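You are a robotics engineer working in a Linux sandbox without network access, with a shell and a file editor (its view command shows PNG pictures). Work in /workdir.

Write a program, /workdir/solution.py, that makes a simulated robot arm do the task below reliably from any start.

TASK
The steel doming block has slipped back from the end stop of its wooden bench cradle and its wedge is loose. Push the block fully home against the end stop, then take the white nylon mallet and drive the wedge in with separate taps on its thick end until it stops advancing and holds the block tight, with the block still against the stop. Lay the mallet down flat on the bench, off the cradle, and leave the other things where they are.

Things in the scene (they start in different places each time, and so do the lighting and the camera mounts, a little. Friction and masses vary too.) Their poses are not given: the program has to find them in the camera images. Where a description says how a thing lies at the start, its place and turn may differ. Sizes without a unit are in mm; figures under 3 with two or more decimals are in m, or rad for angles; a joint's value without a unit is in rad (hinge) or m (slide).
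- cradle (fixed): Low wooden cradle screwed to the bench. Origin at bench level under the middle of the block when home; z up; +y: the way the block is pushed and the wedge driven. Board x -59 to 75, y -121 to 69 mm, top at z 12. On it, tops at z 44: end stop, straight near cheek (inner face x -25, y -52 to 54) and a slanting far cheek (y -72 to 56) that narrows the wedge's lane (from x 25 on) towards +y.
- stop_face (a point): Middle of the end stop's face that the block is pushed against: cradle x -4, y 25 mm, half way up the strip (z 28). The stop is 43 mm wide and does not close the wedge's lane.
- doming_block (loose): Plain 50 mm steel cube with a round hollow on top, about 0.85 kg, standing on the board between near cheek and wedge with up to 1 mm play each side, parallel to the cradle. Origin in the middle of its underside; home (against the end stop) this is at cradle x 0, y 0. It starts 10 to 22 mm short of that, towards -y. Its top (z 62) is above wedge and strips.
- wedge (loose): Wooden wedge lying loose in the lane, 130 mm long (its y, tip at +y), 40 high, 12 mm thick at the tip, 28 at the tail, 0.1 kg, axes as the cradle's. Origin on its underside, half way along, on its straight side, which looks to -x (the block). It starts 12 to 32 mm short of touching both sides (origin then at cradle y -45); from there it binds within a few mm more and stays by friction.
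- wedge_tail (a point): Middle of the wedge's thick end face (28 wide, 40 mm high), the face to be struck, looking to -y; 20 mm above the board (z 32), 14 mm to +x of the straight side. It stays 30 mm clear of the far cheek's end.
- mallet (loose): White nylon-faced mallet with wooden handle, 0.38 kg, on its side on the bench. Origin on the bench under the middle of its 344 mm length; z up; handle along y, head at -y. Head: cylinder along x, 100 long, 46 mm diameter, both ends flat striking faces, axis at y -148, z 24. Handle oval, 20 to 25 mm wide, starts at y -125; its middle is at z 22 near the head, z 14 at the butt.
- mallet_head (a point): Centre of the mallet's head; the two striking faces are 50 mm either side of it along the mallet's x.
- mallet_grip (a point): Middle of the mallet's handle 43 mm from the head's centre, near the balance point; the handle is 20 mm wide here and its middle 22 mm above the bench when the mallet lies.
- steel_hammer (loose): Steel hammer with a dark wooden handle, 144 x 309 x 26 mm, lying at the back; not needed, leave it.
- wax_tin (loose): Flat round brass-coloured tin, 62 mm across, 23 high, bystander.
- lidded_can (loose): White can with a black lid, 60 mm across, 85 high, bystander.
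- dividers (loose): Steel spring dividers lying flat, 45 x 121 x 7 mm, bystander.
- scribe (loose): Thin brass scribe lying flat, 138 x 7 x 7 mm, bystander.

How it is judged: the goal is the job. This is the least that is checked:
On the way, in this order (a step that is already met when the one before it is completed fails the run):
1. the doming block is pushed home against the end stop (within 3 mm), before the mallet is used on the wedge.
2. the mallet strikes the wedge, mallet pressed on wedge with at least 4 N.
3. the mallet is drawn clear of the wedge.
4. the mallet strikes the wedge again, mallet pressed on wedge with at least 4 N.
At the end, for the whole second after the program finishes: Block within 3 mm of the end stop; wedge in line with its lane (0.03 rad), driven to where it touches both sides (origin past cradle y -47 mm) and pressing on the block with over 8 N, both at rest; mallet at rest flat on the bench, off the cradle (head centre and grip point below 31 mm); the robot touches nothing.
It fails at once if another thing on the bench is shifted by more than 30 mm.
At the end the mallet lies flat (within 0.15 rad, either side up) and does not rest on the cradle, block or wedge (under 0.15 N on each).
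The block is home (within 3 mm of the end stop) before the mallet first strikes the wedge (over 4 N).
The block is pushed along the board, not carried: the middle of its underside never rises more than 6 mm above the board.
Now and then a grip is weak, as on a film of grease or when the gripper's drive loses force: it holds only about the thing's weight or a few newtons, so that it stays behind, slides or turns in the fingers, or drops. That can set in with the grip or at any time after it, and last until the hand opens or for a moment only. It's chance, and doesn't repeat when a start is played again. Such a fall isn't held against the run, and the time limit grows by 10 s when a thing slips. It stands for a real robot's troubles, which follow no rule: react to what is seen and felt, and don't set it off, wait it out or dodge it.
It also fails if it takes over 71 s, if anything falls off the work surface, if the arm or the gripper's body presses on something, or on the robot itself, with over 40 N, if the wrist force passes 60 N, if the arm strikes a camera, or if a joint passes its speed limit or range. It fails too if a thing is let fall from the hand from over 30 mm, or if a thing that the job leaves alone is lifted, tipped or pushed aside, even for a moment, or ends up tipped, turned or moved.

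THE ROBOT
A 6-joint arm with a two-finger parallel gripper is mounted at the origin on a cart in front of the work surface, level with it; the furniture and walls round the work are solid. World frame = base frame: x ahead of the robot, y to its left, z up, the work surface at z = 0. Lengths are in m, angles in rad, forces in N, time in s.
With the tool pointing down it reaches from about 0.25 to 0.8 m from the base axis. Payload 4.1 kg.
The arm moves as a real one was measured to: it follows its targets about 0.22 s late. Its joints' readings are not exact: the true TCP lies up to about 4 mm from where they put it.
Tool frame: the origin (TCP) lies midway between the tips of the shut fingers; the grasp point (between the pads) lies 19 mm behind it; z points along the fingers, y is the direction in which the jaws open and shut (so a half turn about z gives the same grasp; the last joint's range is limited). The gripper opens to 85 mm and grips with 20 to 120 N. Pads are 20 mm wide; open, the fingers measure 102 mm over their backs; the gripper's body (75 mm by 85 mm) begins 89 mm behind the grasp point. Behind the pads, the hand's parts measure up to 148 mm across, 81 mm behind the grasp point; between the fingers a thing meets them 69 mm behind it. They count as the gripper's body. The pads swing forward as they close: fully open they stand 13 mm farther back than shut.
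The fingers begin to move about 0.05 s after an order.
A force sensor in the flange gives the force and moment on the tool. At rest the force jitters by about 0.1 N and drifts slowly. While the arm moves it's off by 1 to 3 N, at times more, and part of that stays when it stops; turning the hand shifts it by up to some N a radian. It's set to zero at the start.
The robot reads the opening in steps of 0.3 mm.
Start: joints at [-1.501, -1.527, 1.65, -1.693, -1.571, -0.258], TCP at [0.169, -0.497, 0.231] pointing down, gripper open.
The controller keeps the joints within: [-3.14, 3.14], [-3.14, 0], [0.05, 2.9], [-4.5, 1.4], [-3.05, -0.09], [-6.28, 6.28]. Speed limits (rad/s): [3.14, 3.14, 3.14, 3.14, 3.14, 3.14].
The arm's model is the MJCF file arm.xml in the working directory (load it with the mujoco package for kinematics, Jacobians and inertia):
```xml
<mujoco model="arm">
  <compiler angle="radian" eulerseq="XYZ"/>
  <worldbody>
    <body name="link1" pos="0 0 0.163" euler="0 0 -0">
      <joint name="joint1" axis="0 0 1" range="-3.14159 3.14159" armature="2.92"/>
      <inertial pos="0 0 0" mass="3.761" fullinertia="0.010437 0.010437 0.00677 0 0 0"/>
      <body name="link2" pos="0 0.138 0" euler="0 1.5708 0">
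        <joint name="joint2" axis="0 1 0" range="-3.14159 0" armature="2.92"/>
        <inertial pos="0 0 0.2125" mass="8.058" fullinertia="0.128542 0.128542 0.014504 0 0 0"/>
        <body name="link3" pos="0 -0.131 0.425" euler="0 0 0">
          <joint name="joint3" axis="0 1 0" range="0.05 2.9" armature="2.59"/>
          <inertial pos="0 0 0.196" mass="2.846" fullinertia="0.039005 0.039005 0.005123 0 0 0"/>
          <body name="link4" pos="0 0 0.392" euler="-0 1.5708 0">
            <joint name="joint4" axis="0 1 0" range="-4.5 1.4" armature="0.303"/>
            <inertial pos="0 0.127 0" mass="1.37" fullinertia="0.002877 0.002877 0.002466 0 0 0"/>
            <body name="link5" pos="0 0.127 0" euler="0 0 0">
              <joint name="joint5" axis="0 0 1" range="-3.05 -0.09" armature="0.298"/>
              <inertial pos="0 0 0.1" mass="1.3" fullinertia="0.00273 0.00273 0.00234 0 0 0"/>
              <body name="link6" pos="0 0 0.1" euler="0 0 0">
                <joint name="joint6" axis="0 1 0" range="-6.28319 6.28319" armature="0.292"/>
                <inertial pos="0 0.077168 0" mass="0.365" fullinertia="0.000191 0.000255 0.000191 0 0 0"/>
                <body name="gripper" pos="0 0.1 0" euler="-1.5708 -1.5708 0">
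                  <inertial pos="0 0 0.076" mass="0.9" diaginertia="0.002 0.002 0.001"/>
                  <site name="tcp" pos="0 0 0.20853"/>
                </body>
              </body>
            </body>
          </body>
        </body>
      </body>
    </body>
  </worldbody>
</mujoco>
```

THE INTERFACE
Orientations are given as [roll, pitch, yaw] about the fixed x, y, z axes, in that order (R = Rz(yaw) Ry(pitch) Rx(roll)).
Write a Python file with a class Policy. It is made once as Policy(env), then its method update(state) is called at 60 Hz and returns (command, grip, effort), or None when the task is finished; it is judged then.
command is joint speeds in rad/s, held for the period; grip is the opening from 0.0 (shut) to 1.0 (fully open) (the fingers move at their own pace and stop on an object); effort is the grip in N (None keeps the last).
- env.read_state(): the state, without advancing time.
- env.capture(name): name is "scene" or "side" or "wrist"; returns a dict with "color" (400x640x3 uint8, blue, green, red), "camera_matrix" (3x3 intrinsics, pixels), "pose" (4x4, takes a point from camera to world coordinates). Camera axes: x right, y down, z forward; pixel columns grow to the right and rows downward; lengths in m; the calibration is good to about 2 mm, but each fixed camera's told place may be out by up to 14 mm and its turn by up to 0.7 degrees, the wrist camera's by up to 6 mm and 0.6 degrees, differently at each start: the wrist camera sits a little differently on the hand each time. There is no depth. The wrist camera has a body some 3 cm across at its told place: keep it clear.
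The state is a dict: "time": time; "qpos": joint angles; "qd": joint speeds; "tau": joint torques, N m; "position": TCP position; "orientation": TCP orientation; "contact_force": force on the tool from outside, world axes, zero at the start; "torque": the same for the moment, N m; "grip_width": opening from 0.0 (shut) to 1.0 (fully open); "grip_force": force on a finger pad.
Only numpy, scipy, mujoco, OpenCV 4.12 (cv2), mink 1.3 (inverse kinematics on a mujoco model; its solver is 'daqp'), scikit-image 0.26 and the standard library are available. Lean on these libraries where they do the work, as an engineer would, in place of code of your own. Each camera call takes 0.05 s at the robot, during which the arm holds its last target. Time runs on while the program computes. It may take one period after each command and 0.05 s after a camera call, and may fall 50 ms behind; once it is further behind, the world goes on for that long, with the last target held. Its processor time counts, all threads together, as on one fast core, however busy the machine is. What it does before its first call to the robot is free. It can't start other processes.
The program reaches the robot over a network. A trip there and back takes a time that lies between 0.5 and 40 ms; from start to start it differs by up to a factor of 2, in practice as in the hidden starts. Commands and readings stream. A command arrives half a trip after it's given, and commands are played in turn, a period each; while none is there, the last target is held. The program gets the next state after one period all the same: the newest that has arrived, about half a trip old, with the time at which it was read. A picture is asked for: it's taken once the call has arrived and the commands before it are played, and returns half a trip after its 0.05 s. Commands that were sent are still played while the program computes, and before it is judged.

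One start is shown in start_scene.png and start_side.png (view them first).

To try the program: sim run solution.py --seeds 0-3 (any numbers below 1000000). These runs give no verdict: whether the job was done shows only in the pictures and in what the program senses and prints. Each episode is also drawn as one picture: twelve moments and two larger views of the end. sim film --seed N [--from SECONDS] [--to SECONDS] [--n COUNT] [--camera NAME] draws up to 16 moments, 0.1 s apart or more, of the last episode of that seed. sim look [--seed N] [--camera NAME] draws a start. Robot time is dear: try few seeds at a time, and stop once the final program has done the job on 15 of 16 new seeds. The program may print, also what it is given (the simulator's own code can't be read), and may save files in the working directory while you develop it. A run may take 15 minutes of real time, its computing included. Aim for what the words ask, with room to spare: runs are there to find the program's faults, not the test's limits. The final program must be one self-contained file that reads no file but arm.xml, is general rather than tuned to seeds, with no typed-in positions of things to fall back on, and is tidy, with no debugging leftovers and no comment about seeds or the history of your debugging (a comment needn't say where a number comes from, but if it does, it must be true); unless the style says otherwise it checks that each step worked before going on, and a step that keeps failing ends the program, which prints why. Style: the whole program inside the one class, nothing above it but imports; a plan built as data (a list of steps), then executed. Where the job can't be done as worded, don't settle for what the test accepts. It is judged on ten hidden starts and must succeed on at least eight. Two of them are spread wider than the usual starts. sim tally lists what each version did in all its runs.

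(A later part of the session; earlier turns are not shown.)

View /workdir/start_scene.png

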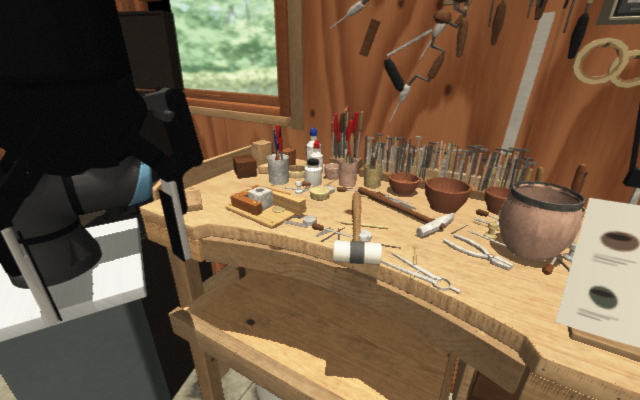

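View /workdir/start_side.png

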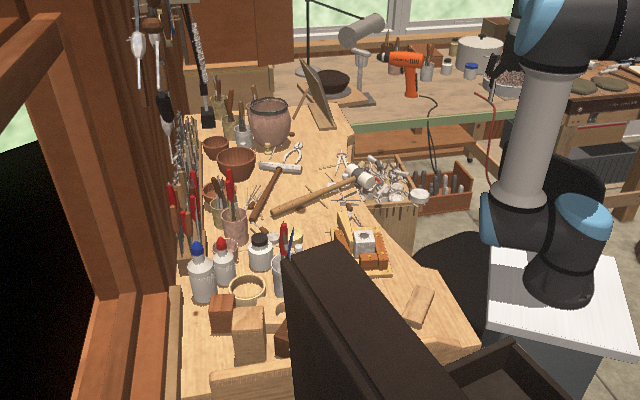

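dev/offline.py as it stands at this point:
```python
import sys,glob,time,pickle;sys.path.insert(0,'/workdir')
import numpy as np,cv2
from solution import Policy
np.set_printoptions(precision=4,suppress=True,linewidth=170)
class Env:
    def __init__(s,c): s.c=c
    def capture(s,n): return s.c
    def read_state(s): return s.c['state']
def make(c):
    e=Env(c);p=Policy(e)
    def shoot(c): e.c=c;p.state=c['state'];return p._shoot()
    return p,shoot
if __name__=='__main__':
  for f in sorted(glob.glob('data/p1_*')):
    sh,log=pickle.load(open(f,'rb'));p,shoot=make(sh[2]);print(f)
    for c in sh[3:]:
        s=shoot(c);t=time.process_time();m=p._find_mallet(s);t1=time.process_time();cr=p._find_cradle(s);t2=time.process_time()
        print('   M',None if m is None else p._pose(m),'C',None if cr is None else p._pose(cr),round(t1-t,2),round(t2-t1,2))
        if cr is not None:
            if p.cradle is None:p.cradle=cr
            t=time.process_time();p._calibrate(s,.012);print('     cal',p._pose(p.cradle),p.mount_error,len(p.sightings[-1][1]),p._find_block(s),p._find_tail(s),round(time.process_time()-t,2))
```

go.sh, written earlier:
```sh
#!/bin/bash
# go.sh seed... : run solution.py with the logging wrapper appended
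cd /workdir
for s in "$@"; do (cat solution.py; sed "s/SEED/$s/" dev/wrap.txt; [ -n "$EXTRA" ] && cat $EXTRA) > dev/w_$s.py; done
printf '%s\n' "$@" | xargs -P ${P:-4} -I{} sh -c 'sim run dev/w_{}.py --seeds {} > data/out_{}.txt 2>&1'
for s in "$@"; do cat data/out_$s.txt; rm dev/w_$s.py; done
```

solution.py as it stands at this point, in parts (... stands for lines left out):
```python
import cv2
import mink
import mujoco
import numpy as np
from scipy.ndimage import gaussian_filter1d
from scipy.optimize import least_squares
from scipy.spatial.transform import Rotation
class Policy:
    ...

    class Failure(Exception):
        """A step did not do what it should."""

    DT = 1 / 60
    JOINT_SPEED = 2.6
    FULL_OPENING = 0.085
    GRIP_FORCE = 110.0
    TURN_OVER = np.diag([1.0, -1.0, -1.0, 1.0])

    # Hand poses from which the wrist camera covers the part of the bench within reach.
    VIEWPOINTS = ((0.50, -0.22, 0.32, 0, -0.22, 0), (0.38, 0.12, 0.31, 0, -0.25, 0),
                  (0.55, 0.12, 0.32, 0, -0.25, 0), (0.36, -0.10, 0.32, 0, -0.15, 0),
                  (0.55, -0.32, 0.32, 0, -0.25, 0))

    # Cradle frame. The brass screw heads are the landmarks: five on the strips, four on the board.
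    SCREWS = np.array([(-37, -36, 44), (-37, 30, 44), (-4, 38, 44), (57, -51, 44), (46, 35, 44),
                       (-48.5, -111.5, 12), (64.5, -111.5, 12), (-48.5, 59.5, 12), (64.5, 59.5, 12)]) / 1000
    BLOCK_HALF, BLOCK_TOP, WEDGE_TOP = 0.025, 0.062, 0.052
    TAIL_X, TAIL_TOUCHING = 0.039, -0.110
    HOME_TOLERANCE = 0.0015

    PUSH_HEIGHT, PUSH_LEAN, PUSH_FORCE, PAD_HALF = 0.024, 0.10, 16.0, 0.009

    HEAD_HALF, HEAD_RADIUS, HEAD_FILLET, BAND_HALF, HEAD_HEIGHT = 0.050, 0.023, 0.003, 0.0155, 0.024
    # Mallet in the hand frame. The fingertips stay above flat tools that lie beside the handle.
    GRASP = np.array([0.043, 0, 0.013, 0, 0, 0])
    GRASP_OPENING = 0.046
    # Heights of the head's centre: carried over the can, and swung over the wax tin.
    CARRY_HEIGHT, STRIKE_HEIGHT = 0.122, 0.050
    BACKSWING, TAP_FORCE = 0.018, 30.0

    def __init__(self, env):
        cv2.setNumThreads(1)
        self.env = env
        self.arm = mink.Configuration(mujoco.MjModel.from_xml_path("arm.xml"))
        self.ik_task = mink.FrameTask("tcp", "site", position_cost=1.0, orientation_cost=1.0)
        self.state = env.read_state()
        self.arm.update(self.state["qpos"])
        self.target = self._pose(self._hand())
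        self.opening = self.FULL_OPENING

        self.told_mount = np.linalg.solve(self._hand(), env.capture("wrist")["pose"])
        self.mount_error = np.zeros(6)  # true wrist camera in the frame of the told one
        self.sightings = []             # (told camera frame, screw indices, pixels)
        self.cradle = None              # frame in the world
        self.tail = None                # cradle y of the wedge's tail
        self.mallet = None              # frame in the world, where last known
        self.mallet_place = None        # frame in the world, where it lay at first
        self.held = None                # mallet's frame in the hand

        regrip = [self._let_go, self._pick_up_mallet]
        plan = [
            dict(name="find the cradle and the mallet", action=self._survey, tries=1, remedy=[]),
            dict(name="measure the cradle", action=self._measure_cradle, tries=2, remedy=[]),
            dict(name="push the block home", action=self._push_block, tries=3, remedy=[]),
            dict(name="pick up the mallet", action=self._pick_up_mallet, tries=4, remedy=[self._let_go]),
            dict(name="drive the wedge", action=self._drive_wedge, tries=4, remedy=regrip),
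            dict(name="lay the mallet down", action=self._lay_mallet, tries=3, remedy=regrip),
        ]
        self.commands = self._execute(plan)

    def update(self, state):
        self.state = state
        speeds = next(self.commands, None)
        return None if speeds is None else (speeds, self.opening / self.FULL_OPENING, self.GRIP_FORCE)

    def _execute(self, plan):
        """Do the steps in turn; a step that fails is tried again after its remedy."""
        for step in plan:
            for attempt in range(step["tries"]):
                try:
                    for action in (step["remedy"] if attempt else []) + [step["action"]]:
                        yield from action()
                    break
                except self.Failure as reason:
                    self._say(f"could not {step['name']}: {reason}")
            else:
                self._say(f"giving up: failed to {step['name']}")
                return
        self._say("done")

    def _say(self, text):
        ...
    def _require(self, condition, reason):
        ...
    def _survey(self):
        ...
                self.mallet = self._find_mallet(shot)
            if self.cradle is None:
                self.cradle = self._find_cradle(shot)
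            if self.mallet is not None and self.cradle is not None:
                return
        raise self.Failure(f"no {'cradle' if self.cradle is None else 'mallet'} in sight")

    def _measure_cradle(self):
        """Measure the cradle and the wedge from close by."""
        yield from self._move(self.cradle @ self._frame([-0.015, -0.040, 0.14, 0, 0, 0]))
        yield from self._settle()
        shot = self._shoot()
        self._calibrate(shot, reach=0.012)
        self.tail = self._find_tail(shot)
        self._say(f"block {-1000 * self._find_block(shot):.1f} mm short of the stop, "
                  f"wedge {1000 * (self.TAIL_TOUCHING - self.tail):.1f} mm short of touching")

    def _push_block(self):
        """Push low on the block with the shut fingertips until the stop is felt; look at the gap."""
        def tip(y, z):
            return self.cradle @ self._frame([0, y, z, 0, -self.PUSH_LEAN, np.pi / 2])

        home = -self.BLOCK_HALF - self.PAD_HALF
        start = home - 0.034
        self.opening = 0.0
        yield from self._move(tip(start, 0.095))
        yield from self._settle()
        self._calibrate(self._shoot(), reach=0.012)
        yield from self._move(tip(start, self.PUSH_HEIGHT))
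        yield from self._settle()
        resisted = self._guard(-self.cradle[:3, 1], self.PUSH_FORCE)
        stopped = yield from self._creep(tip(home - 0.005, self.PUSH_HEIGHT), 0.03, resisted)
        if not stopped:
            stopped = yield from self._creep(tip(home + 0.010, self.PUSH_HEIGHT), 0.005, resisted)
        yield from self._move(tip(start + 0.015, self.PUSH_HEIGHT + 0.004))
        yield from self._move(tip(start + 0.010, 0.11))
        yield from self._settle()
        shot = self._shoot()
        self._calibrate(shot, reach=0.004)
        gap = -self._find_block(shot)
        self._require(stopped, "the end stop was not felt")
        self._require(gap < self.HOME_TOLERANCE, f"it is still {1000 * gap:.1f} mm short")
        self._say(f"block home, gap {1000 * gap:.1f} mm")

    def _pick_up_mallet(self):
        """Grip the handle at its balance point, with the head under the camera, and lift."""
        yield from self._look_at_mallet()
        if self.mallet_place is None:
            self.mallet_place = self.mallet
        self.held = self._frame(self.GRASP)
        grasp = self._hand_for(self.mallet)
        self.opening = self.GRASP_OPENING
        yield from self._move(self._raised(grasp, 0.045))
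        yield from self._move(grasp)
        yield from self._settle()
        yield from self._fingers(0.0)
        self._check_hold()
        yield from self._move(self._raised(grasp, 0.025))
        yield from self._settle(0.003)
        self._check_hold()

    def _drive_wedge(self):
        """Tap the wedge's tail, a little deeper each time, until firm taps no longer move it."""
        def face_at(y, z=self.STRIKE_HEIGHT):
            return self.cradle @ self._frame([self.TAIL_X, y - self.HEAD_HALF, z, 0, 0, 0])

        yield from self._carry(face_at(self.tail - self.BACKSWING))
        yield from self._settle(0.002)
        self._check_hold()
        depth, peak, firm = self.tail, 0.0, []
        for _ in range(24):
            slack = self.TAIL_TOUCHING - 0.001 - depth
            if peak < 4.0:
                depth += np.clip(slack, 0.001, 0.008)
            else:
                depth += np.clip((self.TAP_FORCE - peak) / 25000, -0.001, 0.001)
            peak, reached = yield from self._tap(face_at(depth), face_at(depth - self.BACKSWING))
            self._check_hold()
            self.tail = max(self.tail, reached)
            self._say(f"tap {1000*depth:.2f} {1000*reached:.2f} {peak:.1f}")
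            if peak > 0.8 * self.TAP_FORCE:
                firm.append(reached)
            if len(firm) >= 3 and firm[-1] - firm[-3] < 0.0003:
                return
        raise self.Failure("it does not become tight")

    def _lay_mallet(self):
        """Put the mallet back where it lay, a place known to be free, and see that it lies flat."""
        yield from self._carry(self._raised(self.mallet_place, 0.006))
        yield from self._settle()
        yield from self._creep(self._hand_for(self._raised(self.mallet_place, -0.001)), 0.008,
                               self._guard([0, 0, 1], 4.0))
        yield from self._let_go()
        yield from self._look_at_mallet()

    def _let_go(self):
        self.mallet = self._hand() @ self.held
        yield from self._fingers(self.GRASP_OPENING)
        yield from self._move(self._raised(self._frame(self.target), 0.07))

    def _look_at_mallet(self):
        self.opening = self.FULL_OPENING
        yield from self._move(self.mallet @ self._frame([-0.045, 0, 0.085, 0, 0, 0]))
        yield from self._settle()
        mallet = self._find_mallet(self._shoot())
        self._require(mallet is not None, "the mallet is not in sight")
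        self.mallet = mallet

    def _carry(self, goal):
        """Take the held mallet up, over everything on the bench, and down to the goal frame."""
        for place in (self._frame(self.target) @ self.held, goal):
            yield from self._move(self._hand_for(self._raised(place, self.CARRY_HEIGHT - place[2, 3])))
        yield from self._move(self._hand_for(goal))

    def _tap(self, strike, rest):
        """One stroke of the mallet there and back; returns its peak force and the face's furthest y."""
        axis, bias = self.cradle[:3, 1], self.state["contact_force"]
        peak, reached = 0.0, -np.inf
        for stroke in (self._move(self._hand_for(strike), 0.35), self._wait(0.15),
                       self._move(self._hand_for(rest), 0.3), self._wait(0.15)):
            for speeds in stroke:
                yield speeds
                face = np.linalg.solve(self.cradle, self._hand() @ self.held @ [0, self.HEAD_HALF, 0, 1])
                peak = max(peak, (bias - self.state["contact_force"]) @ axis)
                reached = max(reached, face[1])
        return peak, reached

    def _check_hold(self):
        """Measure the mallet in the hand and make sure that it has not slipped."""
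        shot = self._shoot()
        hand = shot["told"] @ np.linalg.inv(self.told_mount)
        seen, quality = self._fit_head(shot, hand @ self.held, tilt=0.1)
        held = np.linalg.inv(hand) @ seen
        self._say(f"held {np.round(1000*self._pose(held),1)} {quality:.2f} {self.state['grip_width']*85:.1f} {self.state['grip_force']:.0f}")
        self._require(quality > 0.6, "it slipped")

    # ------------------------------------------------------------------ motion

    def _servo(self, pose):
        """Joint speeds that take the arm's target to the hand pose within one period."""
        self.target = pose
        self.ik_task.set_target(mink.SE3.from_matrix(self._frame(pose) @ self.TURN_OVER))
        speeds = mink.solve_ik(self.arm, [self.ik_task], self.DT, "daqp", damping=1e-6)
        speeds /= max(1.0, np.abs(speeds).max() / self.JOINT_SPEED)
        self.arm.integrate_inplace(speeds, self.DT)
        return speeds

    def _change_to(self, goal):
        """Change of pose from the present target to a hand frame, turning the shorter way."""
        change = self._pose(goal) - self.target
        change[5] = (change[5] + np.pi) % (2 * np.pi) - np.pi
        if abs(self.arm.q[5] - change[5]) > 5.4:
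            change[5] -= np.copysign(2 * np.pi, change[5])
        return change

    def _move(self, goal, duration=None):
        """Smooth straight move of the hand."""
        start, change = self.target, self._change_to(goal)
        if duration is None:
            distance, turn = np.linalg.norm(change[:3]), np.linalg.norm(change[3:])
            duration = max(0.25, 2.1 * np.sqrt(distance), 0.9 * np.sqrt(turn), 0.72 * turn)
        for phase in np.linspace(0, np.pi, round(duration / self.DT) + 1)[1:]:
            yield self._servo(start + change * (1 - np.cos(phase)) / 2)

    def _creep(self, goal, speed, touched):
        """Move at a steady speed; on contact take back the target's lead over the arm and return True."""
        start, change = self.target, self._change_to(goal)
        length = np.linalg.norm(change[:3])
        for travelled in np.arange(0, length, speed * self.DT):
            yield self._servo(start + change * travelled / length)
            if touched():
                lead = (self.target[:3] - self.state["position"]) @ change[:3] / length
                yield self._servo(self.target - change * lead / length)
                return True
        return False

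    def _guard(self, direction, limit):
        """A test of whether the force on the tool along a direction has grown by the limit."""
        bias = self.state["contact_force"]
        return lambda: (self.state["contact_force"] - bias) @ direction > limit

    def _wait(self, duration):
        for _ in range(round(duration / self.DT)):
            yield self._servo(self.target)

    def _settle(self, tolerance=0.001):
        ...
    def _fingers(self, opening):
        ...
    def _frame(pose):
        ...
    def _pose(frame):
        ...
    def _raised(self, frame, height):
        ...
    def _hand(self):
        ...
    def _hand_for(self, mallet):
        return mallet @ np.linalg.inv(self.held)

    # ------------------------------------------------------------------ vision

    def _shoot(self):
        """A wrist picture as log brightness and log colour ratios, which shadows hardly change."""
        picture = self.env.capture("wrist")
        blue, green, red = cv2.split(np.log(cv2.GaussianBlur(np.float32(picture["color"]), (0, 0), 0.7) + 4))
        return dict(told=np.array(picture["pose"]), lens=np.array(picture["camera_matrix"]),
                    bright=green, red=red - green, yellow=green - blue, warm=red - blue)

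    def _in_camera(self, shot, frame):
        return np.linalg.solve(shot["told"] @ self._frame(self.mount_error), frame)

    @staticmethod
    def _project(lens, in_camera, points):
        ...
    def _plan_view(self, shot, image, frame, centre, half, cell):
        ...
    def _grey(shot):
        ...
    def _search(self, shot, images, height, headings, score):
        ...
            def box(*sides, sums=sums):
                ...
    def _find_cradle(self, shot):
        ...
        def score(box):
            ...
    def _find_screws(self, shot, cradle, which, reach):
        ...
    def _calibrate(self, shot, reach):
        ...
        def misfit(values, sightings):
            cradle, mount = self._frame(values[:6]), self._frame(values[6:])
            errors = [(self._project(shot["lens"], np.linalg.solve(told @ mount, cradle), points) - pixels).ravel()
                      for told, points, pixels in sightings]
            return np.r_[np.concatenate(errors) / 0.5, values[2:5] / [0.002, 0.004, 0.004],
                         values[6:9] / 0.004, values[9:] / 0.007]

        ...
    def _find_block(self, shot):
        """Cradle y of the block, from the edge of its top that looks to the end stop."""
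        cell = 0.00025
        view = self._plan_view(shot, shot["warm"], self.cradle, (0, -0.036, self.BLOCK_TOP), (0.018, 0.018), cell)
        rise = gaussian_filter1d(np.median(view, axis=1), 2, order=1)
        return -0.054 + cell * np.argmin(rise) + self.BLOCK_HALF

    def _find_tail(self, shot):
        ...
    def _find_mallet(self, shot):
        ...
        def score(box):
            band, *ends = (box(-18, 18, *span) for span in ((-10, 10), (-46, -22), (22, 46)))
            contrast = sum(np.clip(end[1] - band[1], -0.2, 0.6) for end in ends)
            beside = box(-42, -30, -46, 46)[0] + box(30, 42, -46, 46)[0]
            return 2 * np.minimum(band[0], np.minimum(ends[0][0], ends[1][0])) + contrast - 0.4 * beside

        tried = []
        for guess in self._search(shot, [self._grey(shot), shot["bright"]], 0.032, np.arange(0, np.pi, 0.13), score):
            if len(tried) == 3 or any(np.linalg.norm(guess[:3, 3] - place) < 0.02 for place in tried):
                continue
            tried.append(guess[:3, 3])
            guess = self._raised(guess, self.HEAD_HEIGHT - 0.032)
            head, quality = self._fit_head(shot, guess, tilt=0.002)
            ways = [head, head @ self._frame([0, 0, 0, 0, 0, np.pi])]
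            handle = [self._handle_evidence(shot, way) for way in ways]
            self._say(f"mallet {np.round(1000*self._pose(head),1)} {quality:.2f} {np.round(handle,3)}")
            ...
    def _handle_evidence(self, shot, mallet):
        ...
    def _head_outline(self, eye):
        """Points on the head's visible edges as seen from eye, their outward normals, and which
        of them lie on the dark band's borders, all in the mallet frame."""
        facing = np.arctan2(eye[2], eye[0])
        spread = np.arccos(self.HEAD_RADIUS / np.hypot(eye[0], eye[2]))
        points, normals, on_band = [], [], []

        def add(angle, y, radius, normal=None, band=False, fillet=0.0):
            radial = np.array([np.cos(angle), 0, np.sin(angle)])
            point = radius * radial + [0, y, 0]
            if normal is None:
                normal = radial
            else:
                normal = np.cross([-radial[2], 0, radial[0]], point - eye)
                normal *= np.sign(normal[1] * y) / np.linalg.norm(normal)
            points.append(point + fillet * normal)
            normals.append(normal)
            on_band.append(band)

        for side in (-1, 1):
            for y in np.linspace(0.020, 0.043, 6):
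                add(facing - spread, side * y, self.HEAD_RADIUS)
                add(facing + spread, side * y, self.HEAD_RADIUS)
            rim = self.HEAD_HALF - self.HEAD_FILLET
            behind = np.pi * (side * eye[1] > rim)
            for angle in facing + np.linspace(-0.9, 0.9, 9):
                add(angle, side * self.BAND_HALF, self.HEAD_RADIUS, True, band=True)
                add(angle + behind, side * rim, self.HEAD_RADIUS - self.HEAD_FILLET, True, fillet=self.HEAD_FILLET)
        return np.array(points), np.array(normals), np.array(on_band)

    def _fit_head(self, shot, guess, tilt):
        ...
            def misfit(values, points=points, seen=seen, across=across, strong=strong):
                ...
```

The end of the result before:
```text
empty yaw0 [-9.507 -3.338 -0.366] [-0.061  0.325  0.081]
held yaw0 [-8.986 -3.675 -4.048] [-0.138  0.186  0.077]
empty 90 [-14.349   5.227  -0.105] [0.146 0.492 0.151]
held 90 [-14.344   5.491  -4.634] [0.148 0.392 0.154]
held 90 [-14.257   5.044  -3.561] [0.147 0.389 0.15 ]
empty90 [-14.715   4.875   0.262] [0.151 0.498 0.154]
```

```bash
cd /workdir; cat > dev/headfit.py <<'E'
from offline import *
import solution
sh,log,inf=pickle.load(open('data/run_0.pkl','rb'));p,shoot=make(sh[0]);p.mount_error=inf['mount'];p.cradle=inf['cradle']
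ls=solution.least_squares;last={}
def spy(*a,**k):
    r=ls(*a,**k);last['r']=r;return r
solution.least_squares=spy
for i in (5,6,7):
    s=shoot(sh[i]);g=inf['place'] if i<7 else p._raised(inf['place'],.023)
    f,q=p._fit_head(s,g,.1);r=last['r'].fun[:-6].reshape(2,30)
    print(p._pose(f),q);print(r[:,:12].round(1),r[:,12::2].round(1),r[:,13::2].round(1),sep='\n')
for i in (2,3,4):
    p._calibrate(shoot(sh[i]),.012)
print(last['r'].fun.round(1))
E
python dev/headfit.py
```

```text
[ 0.6622 -0.0661  0.0244 -0.0073  0.      1.5296] 1.0
[[ 1.2  0.9 -0.  -0.1 -0.   0.1  0.2  0.1  0.2  0.1  0.2  0.1]
 [ 1.2  1.3  0.   0.1  0.   0.1  0.   0.1 -0.2 -0.4 -0.2 -0.4]]
[[ 1.   0.5  0.5  1.   1.   0.8  1.   1.   1. ]
 [ 0.8  0.8 -0.2  0.8  0.8  0.5  1.3  1.1  1.1]]
[[-0.2 -0.2 -0.2 -0.2 -0.2 -0.4 -0.4 -0.2  0.1]
 [-0.1 -0.1 -0.1 -0.1 -0.1 -0.1 -0.1 -0.1 -0.1]]
[ 0.663  -0.0653  0.0241 -0.0105  0.      1.5305] 0.8333333333333334
[[ 2.4  2.3  0.1 -0.2  0.1  0.   0.1  0.3  0.1  0.3  0.2  0.3]
 [ 2.3  2.3  0.   0.   0.   0.   0.   0.  -0.  -0.2 -0.   0.1]]
[[ 0.9  1.2  0.9  1.1  1.1  0.9  0.4  0.9  1. ]
 [ 1.7  1.7  1.7  1.7  1.9 -0.3  0.9  1.4  1.6]]
[[-0.1 -0.4 -0.6 -0.4 -0.4 -0.4 -0.4 -0.1  0.1]
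 [-0.1 -0.3 -0.3 -0.3 -0.3 -0.1 -0.3 -0.1 -0.1]]
[ 0.6625 -0.0651  0.0457 -0.0099  0.      1.5316] 0.8666666666666667
[[ 2.   2.3  0.1 -0.2  0.1  0.   0.1  0.   0.1  0.3  0.3  0.3]
 [ 2.   2.5  0.   0.   0.   0.   0.   0.   0.   0.   0.   0. ]]
[[1.  1.  1.  1.  0.2 0.7 1.  1.2 1. ]
 [1.3 1.6 1.6 0.1 0.1 0.8 1.3 1.6 1.6]]
[[-0.2 -0.5 -0.5 -0.5 -0.2 -0.5 -0.2 -0.2  0.3]
 [-0.2 -0.4 -0.4 -0.2 -0.2 -0.2 -0.2 -0.2 -0.2]]
[-0.1 -1.5 -1.3 -0.3  0.9 -0.2  0.1 -0.1 -0.2  0.8 -0.4  0.9  0.6 -2.3  0.1  2.4 -0.1  1.7  1.2 -0.9 -0.1  0.5 -0.2  1.8 -0.  -1.  -1.1 -1.   2.2  0.3 -2.2  0.2  0.2
  1.4  1.4 -1.1  0.1  0.1 -1.   1.4  0.2 -1.2 -0.8 -0.7  2.5 -0.6 -0.8  0.1  0.2  0.7 -0.4 -0.5 -1.2  0.2  0.1  0.4  0.1]
```

```bash
cd /workdir; python - <<'E'
s=open('solution.py').read()
def between(a,b,new):
    global s
    i=s.index(a);j=s.index(b,i);s=s[:i]+new+s[j:]
def rep(a,b):
    global s
    assert s.count(a)==1,(a,s.count(a));s=s.replace(a,b)
rep("GRIP_FORCE = 110.0","GRIP_FORCE = 100.0")
between("    BLOCK_HALF, BLOCK_TOP","    def __init__",'''    BOARD_TOP, WEDGE_TOP, BLOCK_TOP, BLOCK_HALF = 0.012, 0.052, 0.062, 0.025
    # The wedge's tail: its x, its y at the loosest, and its y when the wedge touches both sides.
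    TAIL_X, TAIL_LOOSEST, TAIL_TOUCHING = 0.039, -0.142, -0.110
    TOLERANCE = 0.0015

    # The hand leans so that only the fingertips meet the block, low down, and cannot tip it.
    PUSH_HEIGHT, PUSH_LEAN, PUSH_START, PUSH_FORCE, PAD_HALF = 0.024, 0.10, -0.068, 15.0, 0.010

    HEAD_HALF, HEAD_RADIUS, HEAD_FILLET, BAND_HALF, HEAD_HEIGHT = 0.050, 0.023, 0.003, 0.015, 0.024
    BUTT = np.array([-0.320, 0, 0, 1])
    # Mallet in the hand frame: gripped where it balances, fingertips above any flat tool beside it.
    GRASP = np.array([0.069, 0, 0.014, 0, 0, 0])
    GRASP_OPENING = 0.036
    # Heights of the head's centre: carried over the can, and swung over the wax tin.
    CARRY_HEIGHT, STRIKE_HEIGHT = 0.122, 0.050
    BASE_CLEARANCE = 0.135
    # A firm tap's force, and the force gained per m by which a stroke is aimed deeper.
    BACKSWING, TAP_FORCE, TAP_STIFFNESS = 0.020, 34.0, 7000.0

''')
between("        self.told_mount =","    def update",'''        self.told_mount = np.linalg.solve(self._hand(), env.capture("wrist")["pose"])
        self.mount_error = np.zeros(6)  # pose of the true wrist camera in the frame of the told one
        self.sightings = []             # (told camera frame, screws, their pixels)
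        self.bench = 0.0                # the bench's height as the arm reads it
        self.cradle = None              # frame in the world
        self.tail = None                # cradle y of the wedge's tail
        self.mallet = None              # frame in the world, where last known
        self.mallet_place = None        # frame in the world, where it lay at first
        self.held = None                # mallet's frame in the hand, while the hand is shut on it

        regrip = [self._let_go, self._pick_up_mallet]
        plan = [
            dict(name="find the cradle and the mallet", action=self._survey, tries=1, remedy=[]),
            dict(name="measure the cradle", action=self._measure_cradle, tries=2, remedy=[]),
            dict(name="feel the board's height", action=self._touch_board, tries=2, remedy=[]),
            dict(name="push the block home", action=self._push_block, tries=3, remedy=[]),
            dict(name="pick up the mallet", action=self._pick_up_mallet, tries=4, remedy=[self._let_go]),
            dict(name="drive the wedge", action=self._drive_wedge, tries=4, remedy=regrip),
            dict(name="lay the mallet down", action=self._lay_mallet, tries=3, remedy=regrip),
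            dict(name="confirm block and wedge", action=self._inspect, tries=2, remedy=[]),
        ]
        self.commands = self._execute(plan)

''')
rep('''        self.state = state
        speeds''','''        self.state = state
        if self._holding():
            self.mallet = self._hand() @ self.held
        speeds''')
rep('''                self._say(f"giving up: failed to {step['name']}")
''','''                self._say(f"giving up: failed to {step['name']}")
                yield from self._let_go()
''')
between("    def _measure_cradle","    # ------------------------------------------------------------------ motion",'''    def _measure_cradle(self):
        """Measure cradle, wedge and block from close by; returns the block's gap to the stop."""
        yield from self._move(self.cradle @ self._frame([-0.020, 0.005, 0.14, 0, 0, 0]))
        yield from self._settle()
        shot = self._shoot()
        self._calibrate(shot, reach=0.014)
        self.tail, gap = self._find_tail(shot), -self._find_block(shot)
        self._say(f"block {1000 * gap:.1f} mm from the stop, "
                  f"wedge at {1000 * (self.tail - self.TAIL_TOUCHING):+.1f} mm from where it touches")
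        return gap

    def _touch_board(self):
        """Touch the board behind the block to learn at what height the arm reads the bench."""
        self.opening = 0.0
        yield from self._move(self._fingertips_at(self.PUSH_START, 0.10))
        yield from self._settle()
        self._calibrate(self._shoot(), reach=0.014)
        yield from self._move(self._fingertips_at(self.PUSH_START, self.BOARD_TOP + 0.008))
        yield from self._settle()
        touched = yield from self._creep(self._fingertips_at(self.PUSH_START, self.BOARD_TOP - 0.008), 0.008,
                                         self._guard([0, 0, 1], 4.0))
        bench = self.state["position"][2] - self.PAD_HALF * self.PUSH_LEAN - self.BOARD_TOP
        yield from self._move(self._fingertips_at(self.PUSH_START, self.PUSH_HEIGHT))
        self._require(touched and abs(bench) < 0.0055, "the board was not felt where it should be")
        self.cradle, self.bench = self._raised(self.cradle, bench - self.bench), bench
        self._say(f"DBG bench {1000*bench:.1f}")

    def _push_block(self):
        """Push the block with the shut fingertips until the stop is felt, then look at the gap."""
        home = -self.BLOCK_HALF - self.PAD_HALF
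        yield from self._move(self._fingertips_at(self.PUSH_START + 0.004, self.PUSH_HEIGHT))
        yield from self._settle(0.003)
        resisted = self._guard(-self.cradle[:3, 1], self.PUSH_FORCE)
        stopped = yield from self._creep(self._fingertips_at(home - 0.002, self.PUSH_HEIGHT), 0.025, resisted)
        if not stopped:
            stopped = yield from self._creep(self._fingertips_at(home + 0.010, self.PUSH_HEIGHT), 0.008, resisted)
        self._say(f"DBG push {1000*np.linalg.solve(self.cradle,self._hand())[1,3]:.1f}")
        yield from self._move(self._fingertips_at(home - 0.020, self.PUSH_HEIGHT))
        yield from self._move(self._fingertips_at(home - 0.025, 0.11))
        yield from self._settle()
        shot = self._shoot()
        self._calibrate(shot, reach=0.005)
        gap = -self._find_block(shot)
        self._require(stopped, "the end stop was not felt")
        self._require(gap < self.TOLERANCE, f"it is still {1000 * gap:.1f} mm short")
        self._say(f"DBG block home, gap {1000 * gap:.1f} mm; cradle {np.round(self._pose(self.cradle),3).tolist()} mount {np.round(1000*self.mount_error,1).tolist()}")

    def _pick_up_mallet(self):
        """Grip the handle with the head under the camera, lift a little and see that it came along."""
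        yield from self._look_at_mallet()
        if self.mallet_place is None:
            self.mallet_place = self.mallet
        grasp = self.mallet @ self._frame(-self.GRASP)
        self.opening = self.GRASP_OPENING
        yield from self._move(self._raised(grasp, 0.05))
        yield from self._move(grasp)
        yield from self._settle()
        yield from self._fingers(0.0)
        self.held = self._frame(self.GRASP)
        yield from self._move(self._raised(grasp, 0.02))
        yield from self._settle(0.003)
        self.held = self.held @ self._frame([*self._check_hold()[:3], 0, 0, 0])

    def _drive_wedge(self):
        """Tap the wedge's tail, a little deeper each time, until firm taps no longer move it."""
        yield from self._carry(self._face_at(min(self.tail - self.BACKSWING, self.TAIL_LOOSEST - 0.008)))
        yield from self._settle(0.003)
        self._check_hold()
        aim, force, firm_taps = min(self.tail, self.TAIL_TOUCHING), 0.0, []
        for count in range(1, 19):
            if force < 4.0:
                aim += np.clip(self.TAIL_TOUCHING + 0.002 - aim, 0.002, 0.010)
            else:
                aim += np.clip((self.TAP_FORCE - force) / self.TAP_STIFFNESS, -0.003, 0.0025)
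            force, reached = yield from self._tap(aim)
            self._say(f"DBG tap {1000*aim:.2f} {1000*reached:.2f} {force:.1f}")
            self._check_hold()
            self.tail = max(self.tail, reached)
            if force > 0.88 * self.TAP_FORCE:
                firm_taps.append(reached)
            if len(firm_taps) >= 3 and firm_taps[-1] - firm_taps[-3] < 0.0002:
                self._require(reached > self.TAIL_TOUCHING - self.TOLERANCE, "it jams short of its place")
                self._say(f"wedge no longer advances after {count} taps, the last of {force:.0f} N")
                return
        raise self.Failure("it does not become tight")

    def _lay_mallet(self):
        """Put the mallet back where it lay, a place known to be free, and see that it lies flat."""
        yield from self._carry(self._raised(self.mallet_place, 0.008))
        yield from self._let_go()
        yield from self._look_at_mallet()
        off = self._pose(np.linalg.solve(self.mallet_place, self.mallet))
        self._require(np.all(np.abs(off) < [0.012, 0.012, 0.004, 0.06, 0.06, 0.1]), "it does not lie flat in its place")

    def _inspect(self):
        gap = yield from self._measure_cradle()
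        self._require(gap < self.TOLERANCE, "the block has left the stop")
        self._require(self.tail > self.TAIL_TOUCHING - self.TOLERANCE, "the wedge is not in far enough")

    # ------------------------------------------------------------------ handling the mallet

    def _look_at_mallet(self):
        """Measure the lying mallet from straight above, searching the bench if it is not where expected."""
        for _ in range(3):
            x, y, _, _, _, yaw = self._pose(self.mallet)
            self.opening = self.FULL_OPENING
            yield from self._move(self._frame([x, y, 0.11, 0, 0, yaw]) @ self._frame([-0.055, 0, 0, 0, 0, 0]))
            yield from self._settle()
            self.mallet = self._find_mallet(self._shoot())
            if self.mallet is None:
                yield from self._move(self._raised(self._frame(self.target), 0.1))
                yield from self._survey()
            elif np.hypot(*(self.mallet[:2, 3] - [x, y])) < 0.03:
                return
        raise self.Failure("the mallet cannot be made out from close by")

    def _carry(self, goal):
        """Take the held mallet up, over everything on the bench, and down to the goal frame."""
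        here, there = (self._raised(place, self.bench + self.CARRY_HEIGHT - place[2, 3])
                       for place in (self._frame(self.target) @ self.held, goal))
        yield from self._move(self._hand_for(here), pace=0.8)
        self._check_hold()
        yield from self._move(self._hand_for(there), pace=0.75)
        self._require(self._holding(), "the mallet fell from the hand")
        yield from self._move(self._hand_for(goal), pace=0.8)

    def _tap(self, aim):
        """One stroke to cradle y = aim and back; returns its peak force and the y the face reached."""
        strike = self._hand_for(self._face_at(aim))
        clear = self._hand_for(self._face_at(min(aim, self.TAIL_TOUCHING) - self.BACKSWING))
        axis, bias = self.cradle[:3, 1], self.state["contact_force"]
        force, reached = 0.0, -np.inf
        for part in (self._move(strike), self._wait(0.15), self._move(clear), self._wait(0.12)):
            for speeds in part:
                yield speeds
                face = np.linalg.solve(self.cradle, self._hand() @ self.held @ [0, self.HEAD_HALF, 0, 1])
                force = max(force, (bias - self.state["contact_force"]) @ axis)
                reached = max(reached, face[1])
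        return force, reached

    def _holding(self):
        return self.held is not None and self.state["grip_width"] * self.FULL_OPENING > 0.004

    def _check_hold(self):
        """Feel and see that the mallet sits firmly in the hand; returns by what pose it is off."""
        self._require(self._holding(), "the mallet is not in the hand")
        self._require(self.state["grip_force"] > 0.5 * self.GRIP_FORCE, "the grip is weak")
        shot = self._shoot()
        expected = shot["told"] @ np.linalg.solve(self.told_mount, self.held)
        seen, quality = self._fit_head(shot, expected, tilt=0.1)
        off = self._pose(np.linalg.solve(expected, seen))
        self._say(f"DBG held {np.round(1000*off,1).tolist()} {quality:.2f} {self.state['grip_width']*85:.1f} {self.state['grip_force']:.0f}")
        self._require(quality > 0.5 and np.all(np.abs(off) < [0.005, 0.005, 0.004, 0.09, 0.09, 0.06]),
                      "the mallet has slipped in the fingers")
        return off

    def _let_go(self):
        """Lower the mallet, if it is still in the hand, until it is borne from below; open and rise."""
        if self.held is None:
            return
        yield from self._settle(0.002)
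        borne = self._guard([0, 0, 1], 7.0)
        lowest = self.bench + self.HEAD_HEIGHT - self.GRASP[2] - 0.002
        for height, speed in ((lowest + 0.035, 0.07), (lowest, 0.015)):
            if self._holding() and not borne() and self.target[2] > height:
                yield from self._creep(self._raised(self._frame(self.target), height - self.target[2]), speed,
                                       lambda: borne() or not self._holding())
        yield from self._settle(0.002)
        self.held = None
        yield from self._fingers(self.GRASP_OPENING)
        yield from self._move(self._raised(self._frame(self.target), max(0.0, 0.09 - self.target[2])))

''')
between("    def _move(self","        for phase in",'''    def _move(self, goal, pace=1.0):
        """Smooth straight move of the hand."""
        start, change = self.target, self._change_to(goal)
        distance, turn = np.linalg.norm(change[:3]), np.linalg.norm(change[3:])
        duration = max(0.25, 2.1 * np.sqrt(distance), 0.9 * np.sqrt(turn), 0.65 * turn + distance) / pace
''')
rep('''        return mallet @ np.linalg.inv(self.held)
''','''        return mallet @ np.linalg.inv(self.held)

    def _fingertips_at(self, y, z):
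        """Hand frame for pushing along the block's lane, the camera ahead of the fingers."""
        return self.cradle @ self._frame([0, y, z, 0, -self.PUSH_LEAN, np.pi / 2])

    def _face_at(self, y):
        """Mallet frame with a face square to the wedge's lane at cradle y. The handle points to the
        robot, where nothing stands, and is raised if it would come too near the arm's base."""
        for pitch in np.arange(0, 0.8, 0.1):
            mallet = self.cradle @ self._frame([self.TAIL_X, self.TAIL_TOUCHING - self.HEAD_HALF,
                                                self.STRIKE_HEIGHT, 0, pitch, 0])
            if np.hypot(*(mallet @ self.BUTT)[:2]) > self.BASE_CLEARANCE:
                break
        return mallet @ self._frame([0, y - self.TAIL_TOUCHING, 0, 0, 0, 0])
''')
rep("values[2:5] / [0.002, 0.004, 0.004],","(values[2] - self.bench) / 0.0005,\n                         values[3:5] / 0.004,")
rep("values[3:5] / 0.004,\n                         values[6:9]","values[3:5] / 0.004, values[6:9]")
rep("np.linspace(0.020, 0.043, 6)","np.linspace(0.025, 0.044, 6)")
rep("from the edge of its top that looks to the end stop","from the rear edge of its grey top")
rep('''            guess = self._raised(guess, self.HEAD_HEIGHT - 0.032)
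            head, quality = self._fit_head(shot, guess, tilt=0.002)
''','''            guess = self._raised(guess, self.bench + self.HEAD_HEIGHT - guess[2, 3])
            head, quality = self._fit_head(shot, guess, tilt=0.002)
            if self.mallet_place is not None:  # once handled, it may have come to rest on something
                propped, propped_quality = self._fit_head(shot, head, tilt=0.15)
                self._say(f"DBG propped {np.round(1000*self._pose(propped),1).tolist()} {propped_quality:.2f}")
                if propped_quality >= quality and propped[2, 3] > guess[2, 3] + 0.004:
                    head, quality = propped, propped_quality
''')
rep('f"mallet {np.round(1000*self._pose(head),1)}','f"DBG mallet {np.round(1000*self._pose(head),1).tolist()}')
open('solution.py','w').write(s)
E
time dev/go.sh 5 6 14
```

```text
seed 5: ran (40.36 s, 0.46 s of it while the program computed)
  peaks (forces smoothed over 0.04 s; joint_speed as a share of its limit): {'wrist_N': 34.83, 'joint_speed': 0.74}
  printed:
      1.8 s  DBG mallet [571.9, -92.0, 23.8, 0.0, -0.0, 1574.8] 0.88 [0.08  0.029]
      5.1 s  block 21.5 mm from the stop, wedge at -29.0 mm from where it touches
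      8.9 s  DBG bench 1.5
     11.1 s  DBG push -34.4
     12.4 s  DBG block home, gap -0.0 mm; cradle [0.41, 0.18, 0.001, 0.002, -0.001, 0.318] mount [-1.9, 2.9, -2.1, -3.0, -0.5, -1.8]
     14.1 s  DBG mallet [568.1, -87.6, 25.4, -0.0, 0.0, 1570.6] 0.87 [0.08  0.008]
     16.3 s  DBG held [1.1, -0.1, -1.4, -1.2, 0.0, -4.7] 0.88 12.8 100
     17.1 s  DBG held [0.0, -0.0, -0.3, -0.9, 0.0, -3.6] 0.93 12.8 100
     19.4 s  DBG held [-0.1, -0.1, -0.2, -3.3, 0.0, -3.4] 0.98 12.8 100
     20.4 s  DBG tap -129.00 -130.94 1.3
     20.4 s  DBG held [-0.1, -0.0, 0.0, 0.3, 0.0, -2.9] 0.97 12.8 100
     21.4 s  DBG tap -119.00 -120.93 1.9
     21.4 s  DBG held [-0.0, -0.2, 0.2, -11.0, 0.0, -3.0] 0.88 12.8 100
     22.4 s  DBG tap -109.00 -111.14 2.6
     22.4 s  DBG held [-0.0, -0.1, 0.0, -1.0, 0.0, -1.9] 0.98 12.8 100
     23.3 s  DBG tap -107.00 -109.76 9.4
     23.3 s  DBG held [-0.0, -0.1, 0.0, -1.0, 0.0, -1.4] 0.98 12.8 100
     24.3 s  DBG tap -104.50 -108.54 19.5
     24.3 s  DBG held [-0.0, -0.1, -0.1, -2.6, 0.0, -1.8] 0.98 12.8 100
     25.3 s  DBG tap -102.43 -107.52 27.5
     25.3 s  DBG held [-0.0, -0.1, -0.1, -2.0, 0.0, -1.7] 0.98 12.8 100
     26.4 s  DBG tap -101.50 -107.07 30.7
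     26.4 s  DBG held [-0.0, -0.1, -0.1, -2.5, 0.0, -1.5] 0.98 12.8 100
     27.4 s  DBG tap -101.03 -106.86 32.5
     27.4 s  DBG held [-0.0, -0.1, -0.1, -2.1, 0.0, -1.8] 0.98 12.8 101
     28.4 s  DBG tap -100.82 -106.70 33.3
     28.4 s  DBG held [-0.0, -0.1, -0.1, -1.2, 0.0, -1.6] 0.98 12.8 101
     29.5 s  DBG tap -100.73 -106.65 33.2
     29.5 s  DBG held [-0.0, -0.1, -0.1, -0.9, 0.0, -1.6] 0.98 12.8 101
     30.5 s  DBG tap -100.61 -106.60 34.6
     30.5 s  DBG held [-0.0, -0.1, -0.1, -0.5, 0.0, -1.9] 0.98 12.8 101
     30.5 s  wedge no longer advances after 11 taps, the last of 35 N
     31.3 s  DBG held [-0.1, -0.1, -0.2, -5.1, 0.0, -3.0] 0.95 12.8 101
     37.1 s  DBG propped [569.3, -89.0, 25.3, -0.5, 0.0, 1568.7] 0.88
     37.1 s  DBG mallet [569.3, -89.0, 25.4, -0.0, -0.0, 1568.9] 0.88 [0.08  0.008]
     38.9 s  block -0.0 mm from the stop, wedge at -1.0 mm from where it touches
     38.9 s  done
seed 5 drawn, picture: /workdir/pics/film_8_5.png
1 run
seed 6: ran (42.7 s, 0.31 s of it while the program computed)
  peaks (forces smoothed over 0.04 s; joint_speed as a share of its limit): {'wrist_N': 33.15, 'joint_speed': 0.71}
  printed:
      1.8 s  DBG mallet [530.8, -286.2, 27.4, -0.1, -0.0, 881.6] 1.00 [0.003 0.08 ]
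      3.7 s  block 19.2 mm from the stop, wedge at -34.7 mm from where it touches
      7.6 s  DBG bench 1.6
      9.8 s  DBG push -34.2
     11.1 s  DBG block home, gap -0.0 mm; cradle [0.443, 0.104, 0.002, 0.002, -0.0, 0.406] mount [-2.2, -2.1, 3.0, 1.5, 1.1, -2.6]
     13.2 s  DBG mallet [534.8, -283.2, 26.1, -0.1, -0.0, 885.2] 1.00 [0.005 0.08 ]
     15.4 s  DBG held [-0.4, -0.3, -0.6, 12.7, 0.0, 0.5] 1.00 12.8 100
     16.2 s  DBG held [-0.0, 0.0, -0.1, 13.3, 0.0, 1.6] 0.93 12.8 100
     20.5 s  DBG held [-0.1, -0.0, -0.1, 13.4, 0.0, 0.2] 0.90 12.8 100
     21.5 s  DBG tap -134.75 -136.65 1.2
     21.5 s  DBG held [-0.1, 0.0, 0.1, 9.4, 0.0, -1.3] 0.88 12.8 100
     22.5 s  DBG tap -124.75 -126.64 1.3
     22.5 s  DBG held [-0.1, 0.1, 0.0, 15.8, 0.0, -0.9] 0.88 12.8 100
     23.5 s  DBG tap -114.75 -116.64 1.1
     23.5 s  DBG held [-0.1, 0.0, 0.0, 12.9, 0.0, -0.9] 0.87 12.8 100
     24.5 s  DBG tap -108.00 -110.23 4.8
     24.5 s  DBG held [-0.1, 0.0, -0.1, 14.1, 0.0, -0.9] 0.87 12.8 100
     25.4 s  DBG tap -105.50 -108.98 13.6
     25.4 s  DBG held [-0.1, 0.0, -0.0, 11.4, 0.0, -1.0] 0.87 12.8 100
     26.5 s  DBG tap -103.00 -107.78 23.2
     26.5 s  DBG held [-0.1, 0.0, 0.0, 10.2, 0.0, -1.6] 0.87 12.8 100
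     27.5 s  DBG tap -101.46 -107.09 29.4
     27.5 s  DBG held [-0.1, 0.0, 0.1, 11.2, 0.0, -1.3] 0.87 12.8 100
     28.5 s  DBG tap -100.80 -106.72 31.1
     28.5 s  DBG held [-0.2, 0.1, 0.1, 11.1, 0.0, -1.3] 0.87 12.8 101
     29.6 s  DBG tap -100.39 -106.54 32.8
     29.6 s  DBG held [-0.1, 0.0, 0.0, 10.4, 0.0, -1.1] 0.87 12.8 101
     30.6 s  DBG tap -100.21 -106.45 33.9
     30.6 s  DBG held [-0.1, 0.0, 0.0, 10.9, 0.0, -1.2] 0.87 12.8 101
     31.7 s  DBG tap -100.19 -106.45 32.9
     31.7 s  DBG held [-0.1, 0.0, 0.0, 10.3, 0.0, -1.1] 0.87 12.8 101
     31.7 s  wedge no longer advances after 11 taps, the last of 33 N
     32.4 s  DBG held [-0.1, -0.0, -0.1, 6.7, 0.0, -0.3] 0.88 12.8 101
     38.5 s  DBG propped [535.1, -283.8, 26.5, -11.6, -0.0, 883.6] 1.00
     38.5 s  DBG mallet [535.0, -283.7, 26.4, -0.1, -0.0, 884.6] 1.00 [0.005 0.08 ]
     40.9 s  block -0.0 mm from the stop, wedge at -35.2 mm from where it touches
     40.9 s  could not confirm block and wedge: the wedge is not in far enough
     41.3 s  block -0.0 mm from the stop, wedge at -35.0 mm from where it touches
     41.3 s  could not confirm block and wedge: the wedge is not in far enough
     41.3 s  giving up: failed to confirm block and wedge
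seed 6 drawn, picture: /workdir/pics/film_9_6.png
1 run
seed 14: ran (36.9 s, 0.33 s of it while the program computed)
  peaks (forces smoothed over 0.04 s; joint_speed as a share of its limit): {'wrist_N': 33.74, 'joint_speed': 0.71}
  printed:
      1.8 s  DBG mallet [608.5, -386.3, 24.4, 0.0, -0.0, 2205.3] 0.98 [0.016 0.076]
      3.7 s  block 15.8 mm from the stop, wedge at -17.5 mm from where it touches
      7.5 s  DBG bench 1.8
      9.7 s  DBG push -34.1
     11.0 s  DBG block home, gap -0.0 mm; cradle [0.523, 0.072, 0.002, 0.003, -0.001, 0.235] mount [-1.8, -3.4, -0.3, -0.3, 1.4, 0.0]
     13.6 s  DBG mallet [612.0, -383.6, 26.5, 0.1, -0.0, 2206.5] 0.98 [0.008 0.076]
     15.8 s  DBG held [-0.7, -0.2, -0.8, -4.6, 0.0, 1.5] 0.88 12.8 100
     16.6 s  DBG held [0.0, -0.0, -0.1, -3.0, 0.0, 1.1] 0.87 12.8 100
     18.9 s  DBG held [0.0, 0.1, 0.1, 1.3, 0.0, 0.3] 0.98 12.8 100
     19.9 s  DBG tap -117.50 -119.46 1.9
     19.9 s  DBG held [-0.0, 0.0, 0.1, 2.1, 0.0, -0.7] 1.00 12.8 100
     20.9 s  DBG tap -108.00 -110.25 3.3
     20.9 s  DBG held [-0.0, 0.0, 0.1, 3.9, 0.0, -0.6] 0.98 12.8 100
     21.8 s  DBG tap -106.00 -109.22 12.7
     21.8 s  DBG held [-0.0, 0.0, 0.1, 2.0, 0.0, -0.3] 1.00 12.8 100
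     22.9 s  DBG tap -103.50 -108.09 21.1
     22.9 s  DBG held [-0.0, 0.0, 0.1, 1.2, 0.0, -0.1] 1.00 12.8 101
     23.9 s  DBG tap -101.66 -107.27 27.7
     23.9 s  DBG held [-0.0, 0.0, 0.1, 2.3, 0.0, -0.4] 1.00 12.8 101
     24.9 s  DBG tap -100.76 -106.82 30.8
     24.9 s  DBG held [-0.0, 0.0, 0.1, 2.2, 0.0, -0.4] 1.00 12.8 101
     26.0 s  DBG tap -100.30 -106.62 32.7
     26.0 s  DBG held [-0.0, 0.0, 0.0, 2.9, 0.0, -0.4] 1.00 12.8 101
     27.0 s  DBG tap -100.11 -106.54 33.6
     27.0 s  DBG held [-0.0, 0.0, 0.0, 2.9, 0.0, -0.4] 1.00 12.8 101
     28.1 s  DBG tap -100.05 -106.51 33.4
     28.1 s  DBG held [-0.0, 0.0, 0.0, 2.4, 0.0, -0.2] 1.00 12.8 101
     28.1 s  wedge no longer advances after 9 taps, the last of 33 N
     28.8 s  DBG held [-0.0, 0.0, -0.0, 2.8, 0.0, -0.2] 1.00 12.8 101
     33.6 s  DBG propped [612.5, -384.1, 26.7, 4.6, -0.0, 2206.5] 1.00
     33.6 s  DBG mallet [612.5, -384.0, 26.5, 0.1, -0.0, 2205.5] 1.00 [0.008 0.076]
     35.5 s  block 0.2 mm from the stop, wedge at +0.3 mm from where it touches
     35.5 s  done
seed 14 drawn, picture: /workdir/pics/film_7_14.png
1 run

real	1m7.925s
user	0m0.124s
sys	0m0.030s
```

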